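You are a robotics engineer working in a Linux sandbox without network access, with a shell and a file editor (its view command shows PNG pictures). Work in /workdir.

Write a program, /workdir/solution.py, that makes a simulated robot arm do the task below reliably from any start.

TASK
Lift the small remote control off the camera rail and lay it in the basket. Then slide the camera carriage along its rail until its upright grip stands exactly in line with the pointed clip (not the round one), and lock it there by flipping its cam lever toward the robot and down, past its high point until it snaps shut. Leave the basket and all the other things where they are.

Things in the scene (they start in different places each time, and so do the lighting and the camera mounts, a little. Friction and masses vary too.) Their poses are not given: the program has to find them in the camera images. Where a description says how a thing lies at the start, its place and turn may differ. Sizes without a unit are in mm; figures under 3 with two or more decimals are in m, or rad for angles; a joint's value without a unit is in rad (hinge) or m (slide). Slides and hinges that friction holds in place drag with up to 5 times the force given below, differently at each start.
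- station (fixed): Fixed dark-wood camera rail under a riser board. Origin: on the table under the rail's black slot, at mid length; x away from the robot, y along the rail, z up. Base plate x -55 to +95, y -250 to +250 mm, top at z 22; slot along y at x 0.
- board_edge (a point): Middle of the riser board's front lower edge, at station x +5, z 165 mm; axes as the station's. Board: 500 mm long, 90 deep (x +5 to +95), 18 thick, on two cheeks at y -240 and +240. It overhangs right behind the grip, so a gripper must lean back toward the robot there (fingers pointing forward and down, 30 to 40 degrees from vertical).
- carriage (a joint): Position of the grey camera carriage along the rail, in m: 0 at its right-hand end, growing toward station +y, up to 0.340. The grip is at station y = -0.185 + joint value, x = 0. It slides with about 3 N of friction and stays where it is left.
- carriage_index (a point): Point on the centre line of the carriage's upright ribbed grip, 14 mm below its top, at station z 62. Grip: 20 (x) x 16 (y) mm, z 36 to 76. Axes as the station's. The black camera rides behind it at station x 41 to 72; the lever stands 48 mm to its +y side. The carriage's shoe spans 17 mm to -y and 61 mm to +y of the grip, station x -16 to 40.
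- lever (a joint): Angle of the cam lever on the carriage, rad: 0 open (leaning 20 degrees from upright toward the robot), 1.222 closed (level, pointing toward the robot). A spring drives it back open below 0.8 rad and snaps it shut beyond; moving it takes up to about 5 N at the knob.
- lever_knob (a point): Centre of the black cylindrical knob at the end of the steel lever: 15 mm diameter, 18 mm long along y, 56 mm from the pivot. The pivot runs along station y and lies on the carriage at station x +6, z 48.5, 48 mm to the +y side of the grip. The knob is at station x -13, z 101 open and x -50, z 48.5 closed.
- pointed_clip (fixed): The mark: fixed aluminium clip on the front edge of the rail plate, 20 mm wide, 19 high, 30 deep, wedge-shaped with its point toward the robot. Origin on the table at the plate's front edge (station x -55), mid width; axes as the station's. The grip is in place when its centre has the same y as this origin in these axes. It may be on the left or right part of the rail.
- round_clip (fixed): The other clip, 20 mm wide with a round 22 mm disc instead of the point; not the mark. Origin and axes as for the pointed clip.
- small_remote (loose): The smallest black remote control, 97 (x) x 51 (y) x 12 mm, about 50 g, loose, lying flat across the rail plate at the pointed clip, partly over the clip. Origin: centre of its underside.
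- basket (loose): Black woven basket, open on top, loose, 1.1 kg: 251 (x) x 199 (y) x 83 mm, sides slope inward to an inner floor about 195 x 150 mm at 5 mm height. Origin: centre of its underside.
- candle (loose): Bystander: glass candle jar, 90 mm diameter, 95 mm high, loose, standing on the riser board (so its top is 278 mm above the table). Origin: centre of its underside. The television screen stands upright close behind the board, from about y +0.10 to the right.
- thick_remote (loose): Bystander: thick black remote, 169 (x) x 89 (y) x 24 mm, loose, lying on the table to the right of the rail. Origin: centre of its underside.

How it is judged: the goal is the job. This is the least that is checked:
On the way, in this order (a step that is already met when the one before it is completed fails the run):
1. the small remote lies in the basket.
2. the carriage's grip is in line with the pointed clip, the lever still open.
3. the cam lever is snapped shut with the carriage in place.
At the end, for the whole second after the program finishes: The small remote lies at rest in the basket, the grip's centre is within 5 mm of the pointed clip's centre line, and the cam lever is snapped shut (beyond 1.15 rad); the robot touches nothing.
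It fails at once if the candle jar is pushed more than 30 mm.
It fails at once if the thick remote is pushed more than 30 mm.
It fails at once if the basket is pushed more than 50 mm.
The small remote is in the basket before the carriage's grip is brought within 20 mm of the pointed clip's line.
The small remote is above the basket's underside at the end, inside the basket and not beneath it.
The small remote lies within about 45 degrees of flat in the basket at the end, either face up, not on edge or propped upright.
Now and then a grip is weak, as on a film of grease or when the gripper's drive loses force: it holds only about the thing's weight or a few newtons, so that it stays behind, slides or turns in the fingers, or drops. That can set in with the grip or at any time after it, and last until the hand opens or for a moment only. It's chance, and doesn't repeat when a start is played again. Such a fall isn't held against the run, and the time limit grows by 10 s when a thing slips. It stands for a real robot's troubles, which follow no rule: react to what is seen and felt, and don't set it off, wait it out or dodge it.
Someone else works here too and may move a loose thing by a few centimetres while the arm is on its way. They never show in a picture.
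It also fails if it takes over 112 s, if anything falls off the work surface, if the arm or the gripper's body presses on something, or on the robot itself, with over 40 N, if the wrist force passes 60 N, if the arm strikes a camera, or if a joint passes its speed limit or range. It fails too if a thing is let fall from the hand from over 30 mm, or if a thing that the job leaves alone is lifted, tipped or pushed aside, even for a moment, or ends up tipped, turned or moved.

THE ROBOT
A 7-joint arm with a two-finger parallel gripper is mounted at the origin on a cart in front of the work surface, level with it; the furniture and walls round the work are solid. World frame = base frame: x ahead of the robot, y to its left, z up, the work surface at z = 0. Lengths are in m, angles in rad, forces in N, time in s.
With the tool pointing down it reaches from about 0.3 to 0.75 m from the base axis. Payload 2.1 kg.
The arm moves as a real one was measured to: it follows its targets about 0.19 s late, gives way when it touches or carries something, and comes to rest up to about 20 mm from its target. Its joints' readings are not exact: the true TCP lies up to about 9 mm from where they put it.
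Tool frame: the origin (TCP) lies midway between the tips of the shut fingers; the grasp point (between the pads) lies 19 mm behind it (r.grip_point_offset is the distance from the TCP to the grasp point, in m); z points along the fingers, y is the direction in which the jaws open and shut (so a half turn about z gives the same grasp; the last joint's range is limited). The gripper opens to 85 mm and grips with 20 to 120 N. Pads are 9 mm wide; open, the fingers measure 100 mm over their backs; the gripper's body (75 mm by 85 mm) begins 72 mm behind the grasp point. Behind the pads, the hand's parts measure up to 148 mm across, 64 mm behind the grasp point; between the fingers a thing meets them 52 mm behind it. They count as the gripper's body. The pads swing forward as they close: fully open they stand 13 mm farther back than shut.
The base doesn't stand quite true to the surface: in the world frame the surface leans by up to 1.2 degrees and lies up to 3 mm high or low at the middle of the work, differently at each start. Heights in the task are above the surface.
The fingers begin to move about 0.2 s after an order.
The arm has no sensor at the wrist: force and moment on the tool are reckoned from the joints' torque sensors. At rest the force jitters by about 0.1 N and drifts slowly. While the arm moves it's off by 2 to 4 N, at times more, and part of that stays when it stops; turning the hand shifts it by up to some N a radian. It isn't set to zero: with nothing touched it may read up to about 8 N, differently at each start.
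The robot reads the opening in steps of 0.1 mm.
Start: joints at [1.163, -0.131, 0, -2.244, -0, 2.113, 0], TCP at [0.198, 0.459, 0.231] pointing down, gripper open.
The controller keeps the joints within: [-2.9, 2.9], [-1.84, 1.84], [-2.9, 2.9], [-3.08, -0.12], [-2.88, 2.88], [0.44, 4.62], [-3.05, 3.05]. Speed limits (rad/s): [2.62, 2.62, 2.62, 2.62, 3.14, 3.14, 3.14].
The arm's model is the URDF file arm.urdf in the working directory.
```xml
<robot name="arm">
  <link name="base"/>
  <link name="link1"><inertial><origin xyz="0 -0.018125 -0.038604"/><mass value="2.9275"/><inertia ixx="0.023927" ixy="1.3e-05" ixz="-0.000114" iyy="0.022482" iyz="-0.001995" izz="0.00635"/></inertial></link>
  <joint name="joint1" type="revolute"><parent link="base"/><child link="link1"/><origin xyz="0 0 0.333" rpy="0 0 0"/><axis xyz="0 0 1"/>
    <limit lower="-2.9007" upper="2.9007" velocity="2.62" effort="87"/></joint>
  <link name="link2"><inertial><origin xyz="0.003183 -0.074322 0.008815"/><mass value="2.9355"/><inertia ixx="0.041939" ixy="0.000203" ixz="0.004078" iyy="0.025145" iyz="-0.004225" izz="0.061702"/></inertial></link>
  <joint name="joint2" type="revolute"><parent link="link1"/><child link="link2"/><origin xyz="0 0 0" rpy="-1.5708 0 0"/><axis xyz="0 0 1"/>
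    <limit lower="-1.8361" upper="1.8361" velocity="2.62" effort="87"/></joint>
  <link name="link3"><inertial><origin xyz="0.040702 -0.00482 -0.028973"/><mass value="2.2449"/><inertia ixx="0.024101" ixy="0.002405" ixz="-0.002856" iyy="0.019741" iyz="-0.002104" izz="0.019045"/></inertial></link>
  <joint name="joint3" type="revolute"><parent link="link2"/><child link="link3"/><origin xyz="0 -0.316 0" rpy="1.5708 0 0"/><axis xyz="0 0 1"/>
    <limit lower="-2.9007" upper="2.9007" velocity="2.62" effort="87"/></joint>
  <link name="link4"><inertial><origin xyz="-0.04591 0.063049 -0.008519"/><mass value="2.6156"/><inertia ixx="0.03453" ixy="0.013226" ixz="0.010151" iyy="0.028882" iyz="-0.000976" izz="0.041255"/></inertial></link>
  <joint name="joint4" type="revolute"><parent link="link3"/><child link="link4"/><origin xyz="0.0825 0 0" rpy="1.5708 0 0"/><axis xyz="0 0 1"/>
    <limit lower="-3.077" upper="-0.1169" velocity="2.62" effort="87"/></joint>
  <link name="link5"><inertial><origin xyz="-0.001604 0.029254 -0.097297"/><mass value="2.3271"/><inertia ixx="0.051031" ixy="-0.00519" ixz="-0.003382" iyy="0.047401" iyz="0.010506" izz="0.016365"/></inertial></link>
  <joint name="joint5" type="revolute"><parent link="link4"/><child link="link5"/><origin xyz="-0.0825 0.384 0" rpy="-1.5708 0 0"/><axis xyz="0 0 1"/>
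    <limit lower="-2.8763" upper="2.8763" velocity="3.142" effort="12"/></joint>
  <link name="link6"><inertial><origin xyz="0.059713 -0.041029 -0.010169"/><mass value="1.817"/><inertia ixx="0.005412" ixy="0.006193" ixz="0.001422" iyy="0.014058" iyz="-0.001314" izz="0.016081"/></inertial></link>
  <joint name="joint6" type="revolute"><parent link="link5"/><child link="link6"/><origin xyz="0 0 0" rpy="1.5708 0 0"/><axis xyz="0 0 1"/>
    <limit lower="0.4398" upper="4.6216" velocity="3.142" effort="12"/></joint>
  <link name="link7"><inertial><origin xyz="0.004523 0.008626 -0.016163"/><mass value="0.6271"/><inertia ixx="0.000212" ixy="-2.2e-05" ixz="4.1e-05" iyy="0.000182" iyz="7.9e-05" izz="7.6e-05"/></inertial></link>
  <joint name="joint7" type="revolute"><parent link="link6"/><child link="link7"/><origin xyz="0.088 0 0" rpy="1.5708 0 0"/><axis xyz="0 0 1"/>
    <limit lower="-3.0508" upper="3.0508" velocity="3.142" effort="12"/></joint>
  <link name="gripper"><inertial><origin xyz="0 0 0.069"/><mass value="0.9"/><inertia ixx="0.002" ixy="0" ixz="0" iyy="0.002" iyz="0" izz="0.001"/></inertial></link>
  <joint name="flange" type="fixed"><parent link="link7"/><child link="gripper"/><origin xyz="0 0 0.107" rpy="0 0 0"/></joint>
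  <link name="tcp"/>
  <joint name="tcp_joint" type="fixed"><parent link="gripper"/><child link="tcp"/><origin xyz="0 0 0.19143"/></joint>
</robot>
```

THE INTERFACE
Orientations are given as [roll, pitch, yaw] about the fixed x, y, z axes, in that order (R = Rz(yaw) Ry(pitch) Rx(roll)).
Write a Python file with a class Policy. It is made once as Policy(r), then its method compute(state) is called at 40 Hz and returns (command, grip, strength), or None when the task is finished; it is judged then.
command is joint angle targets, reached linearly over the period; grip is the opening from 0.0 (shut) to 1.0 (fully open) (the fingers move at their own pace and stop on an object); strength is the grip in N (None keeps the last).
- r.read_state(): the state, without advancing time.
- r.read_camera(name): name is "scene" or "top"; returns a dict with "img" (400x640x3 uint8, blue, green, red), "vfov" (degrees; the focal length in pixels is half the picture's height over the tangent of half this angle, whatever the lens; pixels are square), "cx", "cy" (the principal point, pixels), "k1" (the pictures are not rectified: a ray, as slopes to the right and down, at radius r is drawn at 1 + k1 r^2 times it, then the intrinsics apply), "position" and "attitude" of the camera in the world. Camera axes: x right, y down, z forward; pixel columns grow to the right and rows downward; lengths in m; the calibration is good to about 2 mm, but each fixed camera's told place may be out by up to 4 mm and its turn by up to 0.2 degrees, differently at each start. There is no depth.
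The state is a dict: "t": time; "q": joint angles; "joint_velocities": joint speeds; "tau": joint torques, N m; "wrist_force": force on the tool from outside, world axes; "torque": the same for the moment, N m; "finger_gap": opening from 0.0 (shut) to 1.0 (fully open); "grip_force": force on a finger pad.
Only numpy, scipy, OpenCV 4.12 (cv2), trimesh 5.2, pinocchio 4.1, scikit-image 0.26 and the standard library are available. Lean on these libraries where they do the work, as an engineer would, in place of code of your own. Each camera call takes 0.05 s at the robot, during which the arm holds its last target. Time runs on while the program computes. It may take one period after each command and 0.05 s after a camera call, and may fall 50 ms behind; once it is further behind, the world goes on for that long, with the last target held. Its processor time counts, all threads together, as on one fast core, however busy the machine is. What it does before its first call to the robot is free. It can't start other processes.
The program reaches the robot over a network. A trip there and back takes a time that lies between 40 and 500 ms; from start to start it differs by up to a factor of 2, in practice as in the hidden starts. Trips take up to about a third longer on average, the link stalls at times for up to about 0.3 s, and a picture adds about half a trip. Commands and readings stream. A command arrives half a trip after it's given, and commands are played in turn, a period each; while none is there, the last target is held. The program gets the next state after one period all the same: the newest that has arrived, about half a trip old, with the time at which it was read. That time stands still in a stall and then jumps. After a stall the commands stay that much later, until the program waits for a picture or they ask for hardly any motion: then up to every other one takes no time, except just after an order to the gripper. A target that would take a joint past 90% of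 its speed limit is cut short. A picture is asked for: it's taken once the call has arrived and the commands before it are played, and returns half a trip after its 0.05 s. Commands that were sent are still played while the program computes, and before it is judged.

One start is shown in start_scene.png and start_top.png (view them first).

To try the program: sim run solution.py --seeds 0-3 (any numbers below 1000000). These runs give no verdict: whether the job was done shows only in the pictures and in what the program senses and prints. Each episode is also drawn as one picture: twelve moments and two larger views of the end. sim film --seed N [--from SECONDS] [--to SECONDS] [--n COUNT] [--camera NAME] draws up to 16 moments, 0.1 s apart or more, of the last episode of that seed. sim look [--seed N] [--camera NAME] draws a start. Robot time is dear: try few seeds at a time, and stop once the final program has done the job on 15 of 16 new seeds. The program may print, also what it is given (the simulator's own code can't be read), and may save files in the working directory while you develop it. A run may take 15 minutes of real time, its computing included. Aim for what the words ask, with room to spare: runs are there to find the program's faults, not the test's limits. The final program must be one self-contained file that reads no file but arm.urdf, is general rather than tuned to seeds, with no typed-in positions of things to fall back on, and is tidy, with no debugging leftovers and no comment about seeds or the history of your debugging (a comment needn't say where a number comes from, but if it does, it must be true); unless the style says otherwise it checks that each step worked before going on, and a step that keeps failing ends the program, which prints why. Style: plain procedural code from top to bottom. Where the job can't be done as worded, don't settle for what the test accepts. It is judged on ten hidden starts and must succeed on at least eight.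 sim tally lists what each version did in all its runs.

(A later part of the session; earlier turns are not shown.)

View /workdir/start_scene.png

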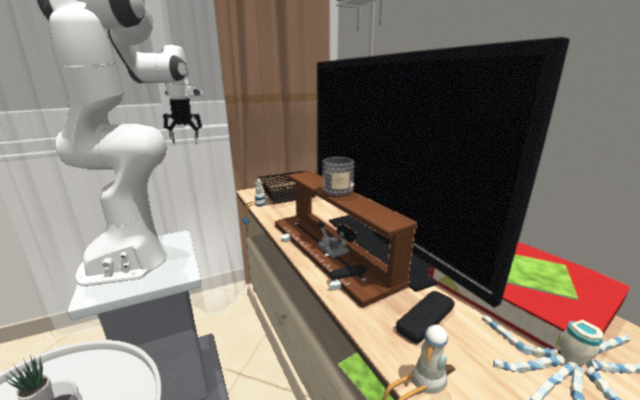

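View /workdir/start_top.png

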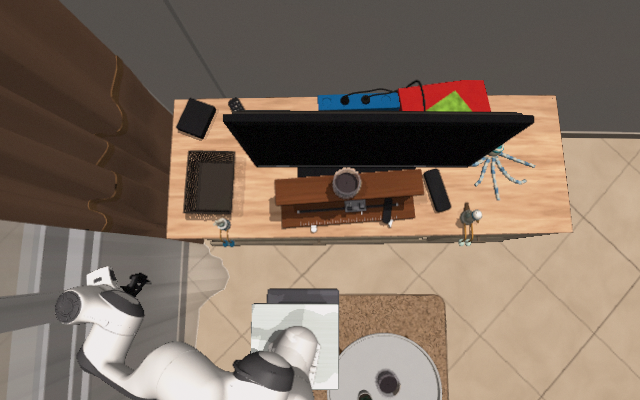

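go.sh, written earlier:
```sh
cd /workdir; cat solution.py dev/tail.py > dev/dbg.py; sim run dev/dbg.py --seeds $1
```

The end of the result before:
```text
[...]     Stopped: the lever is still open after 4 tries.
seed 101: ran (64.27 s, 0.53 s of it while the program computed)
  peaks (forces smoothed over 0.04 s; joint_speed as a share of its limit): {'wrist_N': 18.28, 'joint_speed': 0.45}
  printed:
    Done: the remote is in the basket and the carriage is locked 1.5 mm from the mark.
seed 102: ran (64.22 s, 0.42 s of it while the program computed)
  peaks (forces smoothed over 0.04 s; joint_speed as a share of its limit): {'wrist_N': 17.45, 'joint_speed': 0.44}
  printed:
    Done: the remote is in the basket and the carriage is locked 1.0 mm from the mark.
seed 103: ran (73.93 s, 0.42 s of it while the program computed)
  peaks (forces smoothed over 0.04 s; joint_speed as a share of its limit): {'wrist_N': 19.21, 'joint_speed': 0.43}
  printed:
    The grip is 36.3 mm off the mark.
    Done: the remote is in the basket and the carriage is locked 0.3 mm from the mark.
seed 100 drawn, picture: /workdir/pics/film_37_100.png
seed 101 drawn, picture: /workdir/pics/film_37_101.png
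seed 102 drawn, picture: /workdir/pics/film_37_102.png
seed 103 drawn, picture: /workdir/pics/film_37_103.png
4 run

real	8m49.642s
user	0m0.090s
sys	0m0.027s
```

View /workdir/pics/film_37_100.png

```bash
cd /workdir && cat solution.py
```

```bash
cd /workdir && cat dev/go.sh dev/tail.py dev/show.py dev/plot.py; ls dev pics | head -150; sim tally
```

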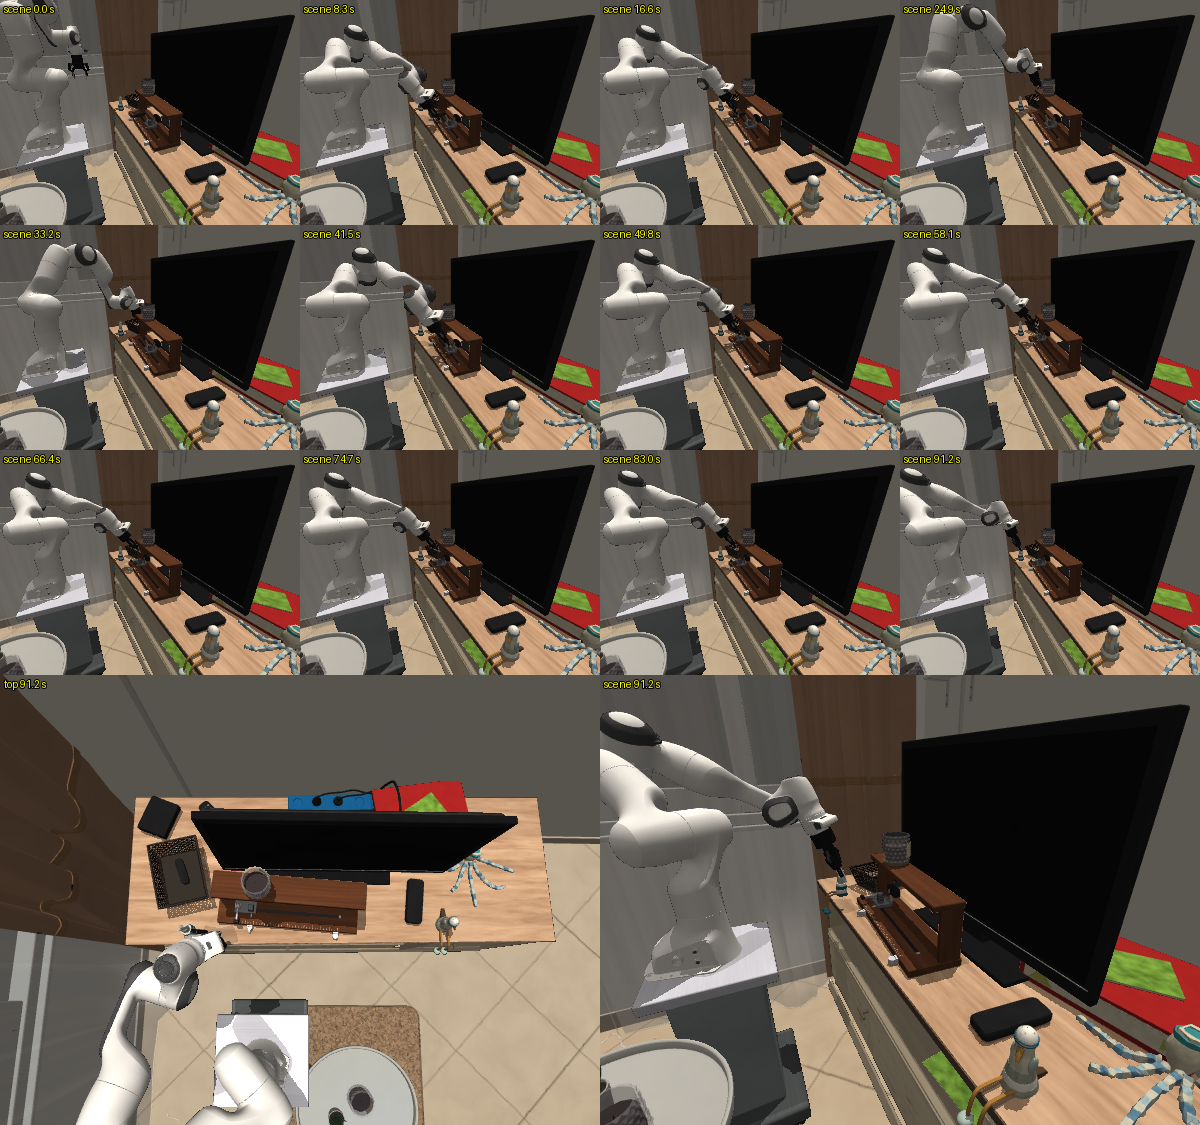

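```text
"""Put the small remote in the basket, slide the camera carriage to the pointed clip, lock it.

The job is a generator: each `yield` is one command to the robot. Places are given in the
station's frame, in mm and degrees; world poses and joint angles are in m and rad.
"""
from collections import deque, namedtuple
from types import SimpleNamespace

import cv2
import numpy as np
import pinocchio as pin
from scipy import ndimage
from scipy.optimize import least_squares

cv2.setNumThreads(1)

MM = 1e-3
PERIOD = 1 / 40
TRIES = 4

# The things, in the station's frame.
PLATE_FRONT, PLATE_END, PLATE_TOP = -55, 250, 22
PAST_PLATE = PLATE_END + 15
BOARD_FRONT, BOARD_BACK, BOARD_BOTTOM, BOARD_TOP = 5, 95, 165, 183
SHOE_RIGHT, SHOE_LEFT, SHOE_FRONT, SHOE_BACK, SHOE_TOP = -17, 61, -16, 40, 36
GRIP_WIDTH, CLIP_TOP = 16, 19
LEVER_Y, PIVOT_X, PIVOT_Z, LEVER_LENGTH = 48, 6, 48.5, 56

# The remote's and the basket's length and width are as they measure in the top pictures.
REMOTE_SIZE, REMOTE_THICKNESS = (95, 31), 12
BASKET_RIM_SIZE, BASKET_RIM, BASKET_FLOOR = (232, 172), 83, 5

# Edges of the station's outline in each camera: start, end, outward direction.
OUTLINE = {
    "top": [((-55, -240, 6), (-55, 240, 6), (-1, 0, 0)),
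            ((95, -240, 183), (95, 240, 183), (1, 0, 0)),
            ((15, 250, 183), (85, 250, 183), (0, 1, 0)),
            ((15, -250, 183), (85, -250, 183), (0, -1, 0)),
            ((-48, 250, 22), (10, 250, 22), (0, 1, 0)),
            ((-48, -250, 22), (10, -250, 22), (0, -1, 0))],
    "scene": [((-55, -240, 0), (-55, 240, 0), (-1, 0, -1)),
              ((-48, -250, 0), (88, -250, 0), (0, -1, -1)),
              ((95, -240, 183), (95, 150, 183), (1, 0, 1)),
              ((95, -250, 30), (95, -250, 170), (1, 0, 0)),
              ((-50, 250, 22), (10, 250, 22), (0, 1, 1))],
}

# The robot. Capsules (link, end, end, radius) cover what can get in the top camera's way.
FULL_OPENING, PAD_WIDTH = 85, 9
CAPSULES = [("tcp", (0, -35, -25), (0, 35, -25), 24),
            ("tcp", (0, -55, -82), (0, 55, -82), 30),
            ("tcp", (0, 0, -110), (0, 0, -330), 52),
            ("tcp", (0, 0, -215), (40, 40, -215), 42),
            ("tcp", (68, 32, -215), (32, 68, -215), 26),
            ("link6", (0, 0, 0), (88, 0, 0), 58),
            ("link5", (0, -5, 0), (0, 78, 0), 58),
            ("link5", (0, 85, 0), (0, 75, -190), 45),
            ("link5", (0, 40, -190), (0, 0, -384), 68)]

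# The arm's servo as a rough model: joint and hand stiffness, and the joints' friction (N m).
JOINT_STIFFNESS = np.diag([40, 30, 50, 25, 35, 25, 10])
HAND_STIFFNESS = np.diag([400, 400, 400, 15, 15, 15])
JOINT_FRICTION = np.array([0.95, 1.05, 0.9, 0.9, 0.75, 0.65, 0.32])

# The working posture, with the elbow out to the left, and a posture on the way there.
ELBOW_OUT = np.array([1.93, 1.0, -2.17, -2.78, 1.06, 2.07, -0.98])
ELBOW_TURNED = np.array([2.72, 0.12, -2.15, -1.92, -0.12, 1.51, -0.49])
ROLL_WEIGHT = 0.4

FAST, NEAR, SLOW, CREEP = 250, 130, 35, 15          # mm/s
JOINT_SPEED = 1.1                                   # rad/s
GRIP_FORCE, TOUCH_FORCE, BUMP_FORCE = 40, 6, 25     # N
STEERING_GAIN, MAX_PUSH = 1.4, 0.04                 # 1/s, m
LEAST_LAG, MOST_LAG = 11, 22                        # periods from a command to its reading
XYZ, ALONG_RAIL = (0, 1, 2), (1,)

ARM = pin.buildModelFromUrdf("arm.urdf")
ARM_DATA = ARM.createData()
TCP, FLANGE = ARM.getFrameId("tcp"), ARM.getFrameId("gripper")

# A place for the TCP. The jaws are level; the fingers point down and, by `lean`, towards `yaw`.
# `rise` is the elbow's posture, see `inverse`.
Place = namedtuple("Place", "x y z lean yaw rise", defaults=(0, 0))

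# What is known about the robot, the cameras and the station; filled in by Policy and find_station.
rig = SimpleNamespace()


class StepFailed(Exception):
    """A step can't be done; the message says why."""


# ---------------------------------------------------------------- geometry

def pose(position, rpy):
    frame = np.eye(4)
    frame[:3, :3] = pin.rpy.rpyToMatrix(np.asarray(rpy, float))
    frame[:3, 3] = position
    return frame


def to_world(frame, points):
    """Points given in mm in a frame, as world points in m."""
    return np.asarray(points) * MM @ frame[:3, :3].T + frame[:3, 3]


def to_station(point):
    return (point - rig.station[:3, 3]) @ rig.station[:3, :3] / MM


def frame_at(origin, yaw):
    """A frame on the table, from its station x, y and heading."""
    return rig.station @ pose(np.r_[origin, 0] * MM, (0, 0, np.radians(yaw)))


def box(frame, xs, ys, zs):
    """The corners, in the world, of a box with these ranges in the frame."""
    return to_world(frame, np.stack(np.meshgrid(xs, ys, zs), -1).reshape(-1, 3))


def heading(degrees):
    return np.array([np.cos(np.radians(degrees)), np.sin(np.radians(degrees))])


# ---------------------------------------------------------------- pictures

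def camera_model(shot):
    return dict(pose=pose(shot["position"], shot["attitude"]), k1=shot["k1"],
                focal=len(shot["img"]) / 2 / np.tan(np.radians(shot["vfov"]) / 2),
                centre=np.array([shot["cx"], shot["cy"]]))


def project(camera, points):
    local = (points - camera["pose"][:3, 3]) @ camera["pose"][:3, :3]
    slope = local[..., :2] / local[..., 2:]
    slope = slope * (1 + camera["k1"] * (slope ** 2).sum(-1, keepdims=True))
    return slope * camera["focal"] + camera["centre"]


def sample(image, pixels):
    pixels = pixels.astype(np.float32)
    return cv2.remap(image, pixels[..., 0], pixels[..., 1], cv2.INTER_LINEAR,
                     borderMode=cv2.BORDER_REPLICATE)


def plan_view(image, xs, ys, z, frame=None):
    """The top picture redrawn on a level grid of a frame (the station's): rows x, columns y."""
    grid = np.stack(np.broadcast_arrays(xs[:, None], ys[None], float(z)), -1)
    points = to_world(rig.station if frame is None else frame, grid)
    return sample(image, project(rig.cameras["top"], points))


def look():
    return rig.robot.read_camera("top")["img"].astype(np.float32)


def unhidden(image, boxes=()):
    """1 where the top picture isn't covered by the arm, the board or the given boxes."""
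    camera = rig.cameras["top"]
    mask = np.ones(image.shape[:2], np.float32)
    board = box(rig.station, (BOARD_FRONT, BOARD_BACK), (-PLATE_END, PLATE_END),
                (BOARD_BOTTOM, BOARD_TOP))
    for corners in (board, *boxes):
        cv2.fillConvexPoly(mask, cv2.convexHull(project(camera, corners).round().astype(np.int32)), 0)
    forward(rig.state["q"])
    for link, *ends, radius in CAPSULES:
        ends = to_world(ARM_DATA.oMf[ARM.getFrameId(link)].homogeneous, ends) + rig.reading_error
        distance = camera["pose"][2, 3] - ends[:, 2].max()
        cv2.line(mask, *project(camera, ends).round().astype(int).tolist(), 0,
                 round(2 * radius * MM * camera["focal"] / distance))
    return mask


def warmth(view):
    """0 for grey or black, about 0.25 for the table and 0.5 for the rail's wood, lit or shaded."""
    return (view[..., 2] - view[..., 0]) / (view[..., 2] + view[..., 0] + 1)


def ramp(value, zero, one):
    return np.clip((value - zero) / (one - zero), 0, 1)


# ---------------------------------------------------------------- finding the station

def rough_station(image):
    """Pose (position, roll, pitch, yaw) of the patch of red wood that has the station's size."""
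    xs, ys = np.arange(300, 800, 3), np.arange(-650, 500, 3)
    view = cv2.blur(plan_view(image, xs, ys, BOARD_TOP), (3, 3))
    red = view[..., 2]
    rig.table_colour = np.median(view[red >= np.percentile(red, 75)], axis=0)
    wood = (red > 1.2 * rig.table_colour[2] / rig.table_colour[1] * view[..., 1]) & (red > 45)
    wood = cv2.morphologyEx(wood.astype(np.uint8), cv2.MORPH_OPEN, np.ones((3, 3)))
    wood = cv2.morphologyEx(wood, cv2.MORPH_CLOSE, np.ones((1, 41)))
    for outline in cv2.findContours(wood, cv2.RETR_EXTERNAL, cv2.CHAIN_APPROX_NONE)[0]:
        points = np.c_[xs[outline[:, 0, 1]], ys[outline[:, 0, 0]]].astype(np.float32)
        centre, size, angle = cv2.minAreaRect(points)
        if abs(max(size) - 2 * PLATE_END) < 40 and 100 < min(size) < 220:
            yaw = (angle + 45) % 90 - 45
            origin = centre + (min(size) / 2 - BOARD_BACK) * heading(yaw)
            return np.r_[origin * MM, 0, 0, 0, np.radians(yaw)]
    raise StepFailed("the rail isn't seen")


def find_edges(image, name, reach):
    """Points of the station's outline, their normals in the picture, and where the wood ends."""
    redness = image[..., 2] - rig.table_colour[2] / rig.table_colour[1] * image[..., 1]
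    steps = np.arange(-reach, reach + 0.01, 0.25)
    found = []
    for start, end, outward in OUTLINE[name]:
        points = np.linspace(start, end, max(4, int(np.linalg.norm(np.subtract(end, start)) / 20)))
        pixels = project(rig.cameras[name], to_world(rig.station, points))
        outside = project(rig.cameras[name], to_world(rig.station, points + outward))
        along = np.gradient(pixels, axis=0)
        along /= np.linalg.norm(along, axis=1, keepdims=True)
        normal = along[:, ::-1] * [1, -1]
        normal *= np.sign((normal * (outside - pixels)).sum(1, keepdims=True))
        across = pixels[:, None] + steps[:, None] * normal[:, None]
        profile = np.mean([sample(redness, across + k * along[:, None]) for k in range(-2, 3)], 0)
        fall = -ndimage.gaussian_filter1d(profile, 3, axis=1, order=1, mode="nearest")
        weight = np.clip(fall - fall.max(1, keepdims=True) / 2, 0, None)
        shift = (weight * steps).sum(1) / (weight.sum(1) + 1e-9)
        clear = (fall.max(1) > 0.7) & (np.abs(steps[fall.argmax(1)]) < reach - 0.6)
        found.append(np.c_[points, normal, pixels + shift[:, None] * normal][clear])
    return np.hsplit(np.vstack(found), [3, 5])


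def find_station():
    """Fit the station's pose, and small corrections of the cameras' poses, to its outline."""
    shots = {name: rig.robot.read_camera(name) for name in OUTLINE}
    images = {name: shot["img"].astype(np.float32) for name, shot in shots.items()}
    told = {name: camera_model(shot) for name, shot in shots.items()}
    rig.cameras, rig.station = dict(told), np.eye(4)
    guess = np.r_[rough_station(images["top"]), np.zeros(12)]
    spread = np.r_[1, 1, 0.003, 0.012, 0.012, 1, np.full(12, 0.002)]

    def adopt(values):
        rig.station = pose(values[:3], values[3:6])
        for name, change in zip(told, values[6:].reshape(2, 6)):
            rig.cameras[name] = dict(told[name], pose=told[name]["pose"] @ pose(change[:3], change[3:]))

    def misfit(values):
        adopt(values)
        gaps = np.concatenate([
            ((project(rig.cameras[name], to_world(rig.station, points)) - seen) * normal).sum(1) / 0.4
            for name, (points, normal, seen) in edges.items()])
        return np.r_[gaps / (1 + gaps ** 2) ** 0.25, (values - guess) / spread]

    values = guess
    for reach in (7, 4, 3):
        adopt(values)
        edges = {name: find_edges(images[name], name, reach) for name in OUTLINE}
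        fit = least_squares(misfit, values, x_scale=0.01, max_nfev=8)
        values = fit.x
    adopt(values)
    if (np.abs(fit.fun[:-len(values)]) < 1.5).sum() < 60:
        raise StepFailed("the rail's outline doesn't fit the pictures")
    return images["top"]


# ---------------------------------------------------------------- finding the things

def match_shape(evidence, xs, ys, size, rounding, band, yaws):
    """Best place for a rounded rectangle: evidence +1 just inside its outline, -1 just outside.

    The score is 1 for a perfect match; hidden parts (evidence 0) count neither way.
    """
    step = xs[1] - xs[0]
    half = int((np.hypot(*size) / 2 + band) / step)
    u, v = np.mgrid[-half:half + 1, -half:half + 1] * step
    best = SimpleNamespace(score=-1)
    for yaw in yaws:
        cos, sin = heading(yaw)
        over = np.abs([u * cos + v * sin, v * cos - u * sin]).T - np.array(size) / 2 + rounding
        distance = (np.linalg.norm(over.clip(0), axis=-1) + over.max(-1).clip(None, 0) - rounding).T
        inner = np.clip(-distance / step, 0, 1) * (distance > -band)
        outer = np.clip(distance / step, 0, 1) * (distance < band)
        kernel = (inner / inner.sum() - outer / outer.sum()) / 2
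        scores = cv2.filter2D(evidence.astype(np.float32), -1, kernel, borderType=cv2.BORDER_CONSTANT)
        row, column = np.unravel_index(scores.argmax(), scores.shape)
        if scores[row, column] > best.score:
            best = SimpleNamespace(score=scores[row, column], yaw=yaw,
                                   centre=np.array([xs[row], ys[column]], float))
    return best


def find_basket(image, last=None):
    """The basket's rim, anywhere on the table or close to where it last stood."""
    xs, ys, yaws = np.arange(-110, 340, 4), np.arange(-750, 750, 4), range(-45, 46, 3)
    if last is not None:
        xs, ys = last.centre[:, None] + np.arange(-210, 210, 3)
        yaws = range(last.yaw - 18, last.yaw + 19, 3)
    view = plan_view(image, xs, ys, BASKET_RIM)
    dark = ramp(view[..., 2] / rig.table_colour[2], 0.55, 0.35) * ramp(warmth(view), 0.33, 0.23)
    dark = ndimage.grey_closing(dark, 3)
    evidence = (2 * dark - 1) * plan_view(unhidden(image), xs, ys, BASKET_RIM)
    basket = match_shape(evidence, xs, ys, BASKET_RIM_SIZE, 5, 16, yaws)
    if basket.score < (0.5 if last is None else 0.2):
        raise StepFailed("the basket isn't seen")
    return basket


def find_remote(image, grip_y, basket):
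    """The small remote, on the rail plate or on the table towards the basket, or None."""
    xs, ys = np.arange(-120, 140, 2), np.arange(-PLATE_END - 20, PLATE_END + 250, 2)
    height = PLATE_TOP + REMOTE_THICKNESS / 2
    view = plan_view(cv2.GaussianBlur(image, (0, 0), 0.6), xs, ys, height)
    black = ramp(view[..., 2] / rig.table_colour[2], 0.5, 0.35) * ramp(warmth(view), 0.3, 0.14)
    others = [box(frame_at((0, grip_y), 0),
                  (SHOE_FRONT, SHOE_BACK), (SHOE_RIGHT, SHOE_LEFT), (PLATE_TOP, SHOE_TOP)),
              box(frame_at(basket.centre, basket.yaw),
                  *np.outer(BASKET_RIM_SIZE, (-0.52, 0.52)), (BASKET_RIM / 2, BASKET_RIM))]
    evidence = (2 * black - 1) * plan_view(unhidden(image, others), xs, ys, height)
    remote = match_shape(evidence, xs, ys, REMOTE_SIZE, 12, 16, range(-90, 90, 3))
    return remote if remote.score > 0.45 else None


def find_carriage(image):
    """Station y of the carriage's grip, from both ends of the grey shoe."""
    xs, ys = np.r_[-13:-6, 7:20], np.arange(-PLATE_END, PLATE_END, 0.5)
    view = plan_view(image, xs, ys, SHOE_TOP - 3).mean(0)
    wood = np.median(view, axis=0)
    grey = view[:, 0] - wood[0] / wood[2] * view[:, 2]
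    length = SHOE_LEFT - SHOE_RIGHT
    middle = ys[ndimage.uniform_filter1d(grey, 2 * length).argmax()]
    if grey[np.abs(ys - middle) < length / 2].mean() < 15:
        raise StepFailed("the carriage isn't seen")
    slope = np.gradient(ndimage.gaussian_filter1d(grey, 2))
< truncated lines 328-543 >
...led:
            gaps.append(gap())
            if len(gaps) == gaps.maxlen and np.ptp(gaps) < 0.3 and abs(gap() - before) > 1:
                return


# ---------------------------------------------------------------- getting ready

def swing_elbow_out():
    """From the start to the working posture, with the hand high and in front of the table."""
    path = np.array([rig.q, ELBOW_TURNED, ELBOW_OUT])
    times = np.r_[0, np.abs(np.diff(path, axis=0)).max(1).cumsum()] / JOINT_SPEED
    for target in timed(path, times, ease=10):
        yield from command(target, axes=())


def stand_back_and_look(y):
    """Take a top picture with the arm drawn back and to the left of station y."""
    way = [Place(-105, min(y + np.interp(y, (-180, 150), (120, 60)), PLATE_END - 30), 100, 23, -20)]
    if hand_point()[1] > PLATE_END:
        way = [Place(*hand_point()[:2], 175, 20, 15, elbow_rise(rig.q)),
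               Place(-60, PLATE_END - 20, 185, 20)] + way
    yield from move(way, FAST)
    yield from wait(0.2)
    return look()


def measure_reading_error(y, bare):
    """Touch the plate with shut fingers and look at them, to learn where the hand really is."""
    x, lean = -16, 33
    rig.opening = 0
    way = [Place(-70, y, 120, 22), Place(-50, y, 75, 27), Place(x, y, PLATE_TOP + 22, lean)]
    yield from move(way, NEAR)
    yield from wait(0.2)
    contact = yield from feel_along([Place(x, y, PLATE_TOP - 18, lean)], CREEP, TOUCH_FORCE)
    if contact is None:
        raise StepFailed("the fingers didn't meet the rail plate")
    yield from wait(0.6)
    read = hand_point()
    error = np.r_[find_fingertips(look(), bare, read[1]) - read[:2],
                  PLATE_TOP + PAD_WIDTH / 2 * np.sin(np.radians(lean)) - contact[2]]
    if np.linalg.norm(error) > 20:
        raise StepFailed("the fingers aren't where the joints put them")
    rig.reading_error = rig.station[:3, :3] @ error * MM
    yield from move([Place(x - 8, y, PLATE_TOP + 25, lean), Place(-65, y, 85, 25)], NEAR)


# ---------------------------------------------------------------- the remote

def holding_remote():
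    return rig.opening == 0 and 20 < gap() < 55


def grasp_for(remote):
    """The place on the surface at which the fingers straddle the remote's middle.

    At the rail, the further in the remote lies and the more it is turned to the right, the more
    the hand must lean to keep the wrist clear of the candle. Between rail and basket there is
    little room, and it stands as upright as the board's end allows.
    """
    x, y = remote.centre
    if y > PAST_PLATE:
        lean = np.interp(x, (-20, 50), (12, 30)) if y < PLATE_END + 60 else 12
        return Place(x, y, 0, lean, np.clip(remote.yaw, -60, 50))
    lean = max(np.interp(x, (-20, 15), (28, 40)), np.interp(remote.yaw, (-27, -3), (40, 28)))
    return Place(x, y, PLATE_TOP if x > PLATE_FRONT - 7 else 0, lean, np.clip(remote.yaw, -32, 35))


def fouls_basket(grasp, basket):
    """Whether the open hand's linkage would meet the basket's rim at this grasp."""
    middle = np.array(grasp[:2]) - 75 * np.sin(np.radians(grasp.lean)) * heading(grasp.yaw)
    linkage = middle + np.outer(np.linspace(-60, 60, 7), heading(grasp.yaw + 90))
    local = (linkage - basket.centre) @ np.c_[heading(basket.yaw), heading(basket.yaw + 90)]
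    return (np.abs(local) < np.array(BASKET_RIM_SIZE) / 2 + 12).all(1).any()


def pick_remote(remote, grasp):
    """Pinch the remote and lift it. Returns whether it is in the hand."""
    surface = grasp.z
    above = Place(*(remote.centre - 25 * heading(grasp.yaw)), PLATE_TOP + 60, grasp.lean, grasp.yaw)
    way = [above, grasp._replace(z=surface + 22)]
    if grasp.y > PAST_PLATE:
        way = [Place(-60, PLATE_END - 20, 175, 20), above._replace(z=150),
               grasp._replace(z=100), way[-1]]
    opening = np.interp(abs(remote.yaw - grasp.yaw), (10, 50), (64, FULL_OPENING))
    rig.opening = opening
    yield from move(way, NEAR)
    yield from wait(0.2)
    contact = yield from feel_along([grasp._replace(z=surface - 10)], CREEP, TOUCH_FORCE)
    height = surface - 10 if contact is None else contact[2]
    if height < surface + 5:
        # The fingers are down beside the remote. Their pads swing 5 mm lower as they close.
        yield from move([grasp._replace(z=height + 6)], SLOW)
        yield from wait(0.2)
        yield from set_opening(0)
        if not holding_remote():
            yield from set_opening(opening)
    yield from move([grasp._replace(z=PLATE_TOP + 45)], 70)
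    return holding_remote()


def in_basket(basket, ahead, z, lean):
    """A place by the basket's middle, the hand turned from the curtain as far as the rim allows."""
    yaw = np.clip(25, basket.yaw - 15, basket.yaw + 15)
    return Place(*(basket.centre + ahead * heading(yaw)), z, min(lean, 28), yaw, rise=1)


def carry_remote(basket, grasp):
    """Carry the remote level over the plate, between lever and board, to just above the basket.

    Stops and returns False if it is lost over the plate.
    """
    def lost_early():
        return not holding_remote() and hand_point()[1] < PLATE_END - 20

    lean = grasp.lean
    places = [grasp._replace(z=140)]
    if grasp.y <= PAST_PLATE:
        # Well over the plate, so that a dropped remote stays on it, then out round the board's cheek.
        places = [Place(x, max(y, grasp.y), 138, lean) for x, y in
                  ((-25, grasp.y), (-25, PLATE_END - 110), (-44, PLATE_END - 35), (-44, PLATE_END + 40))]
    places += [in_basket(basket, 0, 175, lean), in_basket(basket, 0, 120, lean)]
    yield from move(places[:1], NEAR, lost_early)
    if not lost_early():
        yield from move(places[1:], 200, lost_early)
    return not lost_early()


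def lay_remote_down(basket, lean):
    """Lower the remote until it rests on the basket's floor, let go and rise again."""
    ahead = 18
    yield from move([in_basket(basket, -5, 110, lean), in_basket(basket, -5, 72, lean)], NEAR)
    contact = yield from feel_along([in_basket(basket, ahead, BASKET_FLOOR + 22, lean)], SLOW, 10)
    if contact is not None:
        # The remote has turned in the fingers and stands on its end: tip it over forwards.
        ahead = 35
        yield from feel_along([in_basket(basket, ahead, contact[2] - 12, lean)], SLOW, 15)
    below_floor = in_basket(basket, ahead, BASKET_FLOOR - 15, lean)
    if (yield from feel_along([below_floor], CREEP, TOUCH_FORCE)) is None:
        raise StepFailed("the basket's floor wasn't felt")
    yield from set_opening(max(gap(), REMOTE_SIZE[1]) + 14)
    yield from move([in_basket(basket, ahead - 4, 45, lean), in_basket(basket, 0, 120, lean)], 100)


def put_remote_in_basket(remote_y, grip_y, basket, empty_floor):
    """Repeat looking, picking and laying down until the remote is seen in the basket.

    Returns a picture of the cleared rail, taken while the arm was away at the basket.
    """
    cleared_rail, laid_down = None, False
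    for attempt in range(TRIES + 1):
        for y in (remote_y, remote_y - 200 * np.sign(remote_y)):
            image = yield from stand_back_and_look(y)
            basket = find_basket(image, basket)
            remote = find_remote(image, grip_y, basket)
            may_be_in = laid_down or (cleared_rail is not None and remote is None)
            if may_be_in and remote_in_basket(image, basket, empty_floor):
                return cleared_rail
            if remote is not None:
                break
        else:
            raise StepFailed("the small remote is seen neither on the table nor in the basket")
        if attempt == TRIES:
            raise StepFailed(f"the small remote isn't in the basket after {TRIES} tries")

        grasp = grasp_for(remote)
        if fouls_basket(grasp, basket):
            raise StepFailed("the remote lies too close to the basket for the hand to take it")
        remote_y, laid_down = grasp.y, False
        if not (yield from pick_remote(remote, grasp)):
            print("The remote didn't come up with the hand.")
            continue
        if (yield from carry_remote(basket, grasp)):
            yield from wait(0.2)
            cleared_rail = look()
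            # The arm now hides half the basket, so only a clear shift counts.
            seen = find_basket(cleared_rail, basket)
            if np.linalg.norm(seen.centre - basket.centre) > 10:
                print("The basket has been moved.")
                basket = seen
        laid_down = holding_remote()
        if laid_down:
            yield from lay_remote_down(basket, grasp.lean)
            remote_y = grip_y
        else:
            print("The remote slipped out of the hand.")
            remote_y = hand_point()[1]


# ---------------------------------------------------------------- the carriage

def at_grip(y, back=0):
    """The place for holding the carriage's grip, or `back` mm behind that along the fingers."""
    lean = 34
    return Place(2 - back * np.sin(np.radians(lean)), y, 57 + back * np.cos(np.radians(lean)), lean)


def lost_hold():
    return abs(gap() - GRIP_WIDTH) > 4


def correct_reading_along_rail(error):
    """Take a small difference (mm) between where the grip is seen and felt as an error of reading."""
    if abs(error) < 8:
        rig.reading_error = rig.reading_error + rig.station[:3, 1] * error * MM


def creep_to(y):
    """Push harder and harder along the rail until friction gives and the hand is about to reach y."""
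    side = np.sign(y - hand_point()[1])
    for _ in range(round(7 / PERIOD)):
        if side * (y - hand_point()[1]) < 1.1 or lost_hold():
            break
        if not rig.stalled:
            rig.push = rig.push + rig.station[:3, 1] * side * 5 * MM * PERIOD
        yield from command(rig.q, axes=())
    yield from wait(0.3)


def slide_carriage(grip_y, mark):
    """Slide the carriage to the mark by its grip, and let go.

    Returns the station y at which the hand left it, or None if the hold wasn't sound.
    """
    left_at = None
    rig.opening = GRIP_WIDTH + 20
    yield from move([at_grip(grip_y, 80), at_grip(grip_y, 42)], NEAR)
    yield from wait(0.2)
    contact = yield from feel_along([at_grip(grip_y)], SLOW, 10)
    if contact is None:
        yield from set_opening(0)
    if not lost_hold():
        correct_reading_along_rail(grip_y - hand_point()[1])
        free_push = rig.push
        if abs(grip_y - mark) > 20:
            short_of_mark = mark + 15 * np.sign(grip_y - mark)
            contact = yield from feel_along([at_grip(short_of_mark)], 70, 32, ALONG_RAIL, lost_hold)
        if contact is None and not lost_hold():
            contact = yield from feel_along([at_grip(mark)], CREEP, 32, ALONG_RAIL, lost_hold)
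        if contact is None:
            yield from creep_to(mark)
        # Take the load off the arm, or it would spring against the grip when the fingers open.
        for push in np.linspace(rig.push, free_push, 10):
            rig.push, rig.drag = push, 0.7 * rig.drag
            yield from wait(PERIOD)
        yield from wait(0.5)
        left_at = None if lost_hold() else hand_point()[1]
    if rig.opening == 0:
        yield from set_opening(GRIP_WIDTH + 20)
    y = hand_point()[1]
    yield from move([at_grip(y, 35)], 70)
    yield from move([at_grip(y, 90)], NEAR)
    return left_at


def align_carriage(grip_y, mark):
    """Slide and look again until the grip is seen in line with the mark. Returns the grip's y."""
    for attempt in range(TRIES):
        left_at = yield from slide_carriage(grip_y, mark)
        grip_y = find_carriage((yield from stand_back_and_look(hand_point()[1] + 20)))
        if left_at is None:
            print("The hand didn't keep hold of the carriage's grip.")
        else:
            correct_reading_along_rail(grip_y - left_at)
        if abs(grip_y - mark) < (2 if attempt < 2 else 3):
            return grip_y
        print(f"The grip is {abs(grip_y - mark):.1f} mm off the mark.")
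    raise StepFailed(f"the grip is still {abs(grip_y - mark):.0f} mm off the mark after {TRIES} tries")


def shut_lever(grip_y):
    """Hook the shut fingers behind the knob and sweep it round its pivot, past the snap point."""
    y = grip_y + LEVER_Y
    angles = np.radians(np.linspace(3, 72, 9))
    sweep = [Place(PIVOT_X - radius * np.sin(angle), y, PIVOT_Z + radius * np.cos(angle), lean)
             for angle, radius, lean in zip(angles, np.linspace(50, 43, 9), np.linspace(40, 30, 9))]
    rig.opening = 0
    for _ in range(TRIES):
        yield from move([Place(-60, y, 130, 27), Place(-8, y, 130, 37)], NEAR)
        yield from wait(0.2)
        yield from feel_along([Place(11, y, 108, 40)], SLOW, 10)
        yield from wait(0.2)
        yield from feel_along(sweep, SLOW, 18)
        yield from move([Place(hand_point()[0] - 3, y, 128, 30), Place(-65, y, 128, 27)], NEAR)
        image = yield from stand_back_and_look(y)
        if lever_is_shut(image, grip_y):
            return image
        print("The lever hasn't snapped shut.")
    raise StepFailed(f"the lever is still open after {TRIES} tries")


# ---------------------------------------------------------------- the job

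def job():
    image = find_station()
    basket = find_basket(image)
    grip_y = find_carriage(image)
    remote = find_remote(image, grip_y, basket)
    if remote is None:
        raise StepFailed("the small remote isn't seen")
    remote_y = remote.centre[1]

    bare_plate_y = grip_y + SHOE_LEFT + 40
    if remote_y > grip_y:
        bare_plate_y = min(bare_plate_y, (grip_y + SHOE_LEFT + remote_y - REMOTE_SIZE[1] / 2) / 2)
    yield from swing_elbow_out()
    yield from measure_reading_error(bare_plate_y, image)

    image = yield from put_remote_in_basket(remote_y, grip_y, basket, basket_floor(image, basket))
    mark = find_pointed_clip(image, remote_y)
    grip_y = yield from align_carriage(find_carriage(image), mark)
    image = yield from shut_lever(grip_y)

    miss = abs(find_carriage(image) - mark)
    if miss > 5:
        raise StepFailed(f"the carriage is locked {miss:.0f} mm off the mark")
    print(f"Done: the remote is in the basket and the carriage is locked {miss:.1f} mm from the mark.")


class Policy:
    def __init__(self, r):
        rig.robot, rig.state, rig.stalled = r, r.read_state(), False
        rig.q, rig.opening = np.array(rig.state["q"]), FULL_OPENING
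        rig.drag, rig.push, rig.reading_error = np.zeros(7), np.zeros(3), np.zeros(3)
        rig.trail = deque([forward(rig.q)[:3, 3]] * MOST_LAG, maxlen=MOST_LAG)
        rig.forces = deque([rig.state["wrist_force"]], maxlen=3)
        self.steps = job()
        self.started = False

    def compute(self, state):
        try:
            order = self.steps.send(state if self.started else None)
        except StopIteration:
            return None
        except StepFailed as reason:
            print(f"Stopped: {reason}.")
            return None
        self.started = True
        return order
```

```text
cd /workdir; cat solution.py dev/tail.py > dev/dbg.py; sim run dev/dbg.py --seeds $1

import pickle as _pk, time as _tm, builtins as _b
_L=[];_S=[];_P=[]
def print(*a):
    m=' '.join(str(np.round(x,2)) if isinstance(x,(float,np.floating,np.ndarray)) else str(x) for x in a); _P.append(m); _b.print('%.1f'%rig.state['t'],m.replace('np.float64','').replace('np.float32',''))
_look=look
def look():
    import sys
    im=_look(); _S.append((sys._getframe(2).f_code.co_name,rig.state,rig.reading_error.copy(),im.astype('u1'))); return im
_c=Policy.compute
def _compute(self,st):
    try: o=_c(self,st)
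    except Exception:
        import traceback; _b.print(traceback.format_exc()); o=None
    if o is None: _pk.dump(dict(station=rig.station,cameras=rig.cameras,table_colour=rig.table_colour,log=np.array(_L),shots=_S,prints=_P),open('dev/run_%.0f_%.0f.pkl'%(rig.station[0,3]*1e3,-rig.station[1,3]*1e3),'wb')); _b.print('run_%.0f_%.0f'%(rig.station[0,3]*1e3,-rig.station[1,3]*1e3))
    else: _L.append(np.r_[st['t'],rig.q,st['q'],st['wrist_force'],st['finger_gap']*85,st['grip_force'],rig.push,rig.reading_error])
    return o
Policy.compute=_compute
import sys,os,pickle; os.chdir('/workdir'); sys.path.insert(0,'.')
import solution as s; from solution import *
np.set_printoptions(precision=1,suppress=True,linewidth=220)
def load(n):
    d=pickle.load(open(f'dev/{n}.pkl' if 'pkl' not in n else n,'rb')); rig.station,rig.cameras,rig.table_colour=d['station'],d['cameras'],d['table_colour']; return d
def shots(d):
    for tag,st,err,im in d['shots']:
        rig.state,rig.reading_error=st,err; yield tag,im.astype('f4')
if __name__=='__main__':
    d=load(sys.argv[1]); A=[]
    for tag,im in shots(d):
        xs,ys=np.arange(230,-160,-1.),np.arange(620,-280,-1.)
        v=plan_view(im,xs,ys,28).copy(); m=(plan_view(unhidden(im),xs,ys,28)<.5).astype('u1')
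        cv2.drawContours(v,cv2.findContours(m,0,1)[0],-1,(0,255,0)); cv2.putText(v,'%s %.1f'%(tag,rig.state['t']),(400,30),0,.8,(0,255,255),2); A.append(v)
    if len(A)%2: A.append(A[0]*0)
    cv2.imwrite('/tmp/a.png',np.vstack([np.hstack(A[i:i+2]) for i in range(0,len(A),2)]).clip(0,255).astype('u1'))
import sys; sys.path.insert(0,'/workdir/dev')
from show import *
d=load(sys.argv[1]); L=d['log']; t0,t1=float(sys.argv[2]),float(sys.argv[3]); L=L[(L[:,0]>=t0)&(L[:,0]<=t1)]
P=np.array([to_station(forward(l[1:8])[:3,3]+l[23:26]) for l in L]); M=np.array([to_station(forward(l[8:15])[:3,3]+l[23:26]) for l in L])
W,H=1900,260; t=L[:,0]; rows=[]
def panel(ser,lo,hi,step,name):
    im=np.full((H,W,3),255,'u1'); Y=lambda v:(H-1-(np.clip(v,lo,hi)-lo)/(hi-lo)*(H-1))
    for v in np.arange(lo,hi,step): cv2.line(im,(0,int(Y(v))),(W,int(Y(v))),(215,)*3); cv2.putText(im,'%g'%v,(0,int(Y(v))),0,.4,(0,0,0))
    for k in range(int(t0),int(t1)+1): x=int((k-t0)/(t1-t0)*W); cv2.line(im,(x,0),(x,H),(225,)*3); cv2.putText(im,str(k),(x,H-3),0,.35,(0,0,0))
    for v,c in zip(ser,[(0,0,255),(0,160,0),(255,0,0),(0,0,0)]): cv2.polylines(im,[np.c_[(t-t0)/(t1-t0)*W,Y(v)].astype('i4')],False,c)
    cv2.putText(im,name,(40,15),0,.6,(0,0,0)); rows.append(im)
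panel([M[:,0],M[:,1]/3,M[:,2]],-110,190,20,'x y/3 z')
E=np.array([(lambda e:e[np.linalg.norm(e,axis=1).argmin()])(M[i]-P[max(0,i-24):i+1]) for i in range(len(L))])
panel(E.T,-15,15,5,'cross err'); panel(L[:,20:23].T*1e3,-30,30,10,'push'); panel(L[:,15:18].T,-25,25,5,'force'); panel([L[:,18],L[:,19]],0,90,10,'gap gripforce')
cv2.imwrite('/tmp/b.png',np.vstack(rows))
dev:
an.py
cam.py
dbg.py
dbgdrop.py
drop.py
e0.pkl
e1.pkl
exp.py
exp_body.py
go.sh
ident.py
ident2.py
kin.py
mc.py
mc10.py
mc2.py
mc3.py
mc4.py
mc5.py
mc6.py
mc7.py
mc8.py
mc9.py
plot.py
post.py
probe.py
run_478_183.pkl
run_484_107.pkl
run_488_147.pkl
run_488_84.pkl
run_490_124.pkl
run_490_149.pkl
run_497_139.pkl
run_500_120.pkl
run_504_137.pkl
s0.pkl
s1.pkl
s10.pkl
s11.pkl
s12.pkl
s13.pkl
s2.pkl
s3.pkl
s4.pkl
s5.pkl
s6.pkl
s7.pkl
s8.pkl
s9.pkl
sheet.py
show.py
t1.py
t2.py
t3.py
tail.py
vis.py

pics:
film_16_0.png
film_16_1.png
film_17_0.png
film_19_7.png
film_19_8.png
film_23_1.png
film_23_2.png
film_23_3.png
film_23_4.png
film_27_4.png
film_27_5.png
film_27_6.png
film_27_7.png
film_30_1.png
film_30_3.png
film_30_7.png
film_33_1.png
film_33_3.png
film_33_7.png
film_37_100.png
film_37_101.png
film_37_102.png
film_37_103.png
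look_1.png
look_2.png
look_3.png
look_4.png
part_0_3.png
version 1, dev/probe.py: 2 runs, on seeds 0-1; peak wrist force 0 N, highest fall 0 mm, largest shift of a thing to be left alone 0 mm
version 2, dev/probe.py: 12 runs, on seeds 2-13; peak wrist force 0 N, highest fall 0 mm, largest shift of a thing to be left alone 0 mm
version 3, dev/exp.py: 2 runs, on seeds 0-1; peak wrist force 27 N, highest fall 0 mm, largest shift of a thing to be left alone 0 mm
version 4, dev/dbg.py: 1 runs, on seeds 0; peak wrist force 15 N, highest fall 0 mm, largest shift of a thing to be left alone 0 mm
version 5, dev/dbg.py: 2 runs, on seeds 7-8; peak wrist force 20 N, highest fall 1 mm, largest shift of a thing to be left alone 0 mm
version 6, dev/dbg.py: 4 runs, on seeds 1-4; peak wrist force 19 N, highest fall 0 mm, largest shift of a thing to be left alone 0 mm
version 7, dev/dbgdrop.py: 4 runs, on seeds 4-7; peak wrist force 21 N, highest fall 120 mm, largest shift of a thing to be left alone 0 mm
version 8, dev/dbgdrop.py: 3 runs, on seeds 1,3,7; peak wrist force 24 N, highest fall 486 mm, largest shift of a thing to be left alone 4 mm
version 9, dev/dbgdrop.py: 3 runs, on seeds 1,3,7; peak wrist force 20 N, highest fall 89 mm, largest shift of a thing to be left alone 8 mm
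version 10, solution.py as it stands: 4 runs, on seeds 100-103; peak wrist force 21 N, highest fall 1 mm, largest shift of a thing to be left alone 0 mm
```

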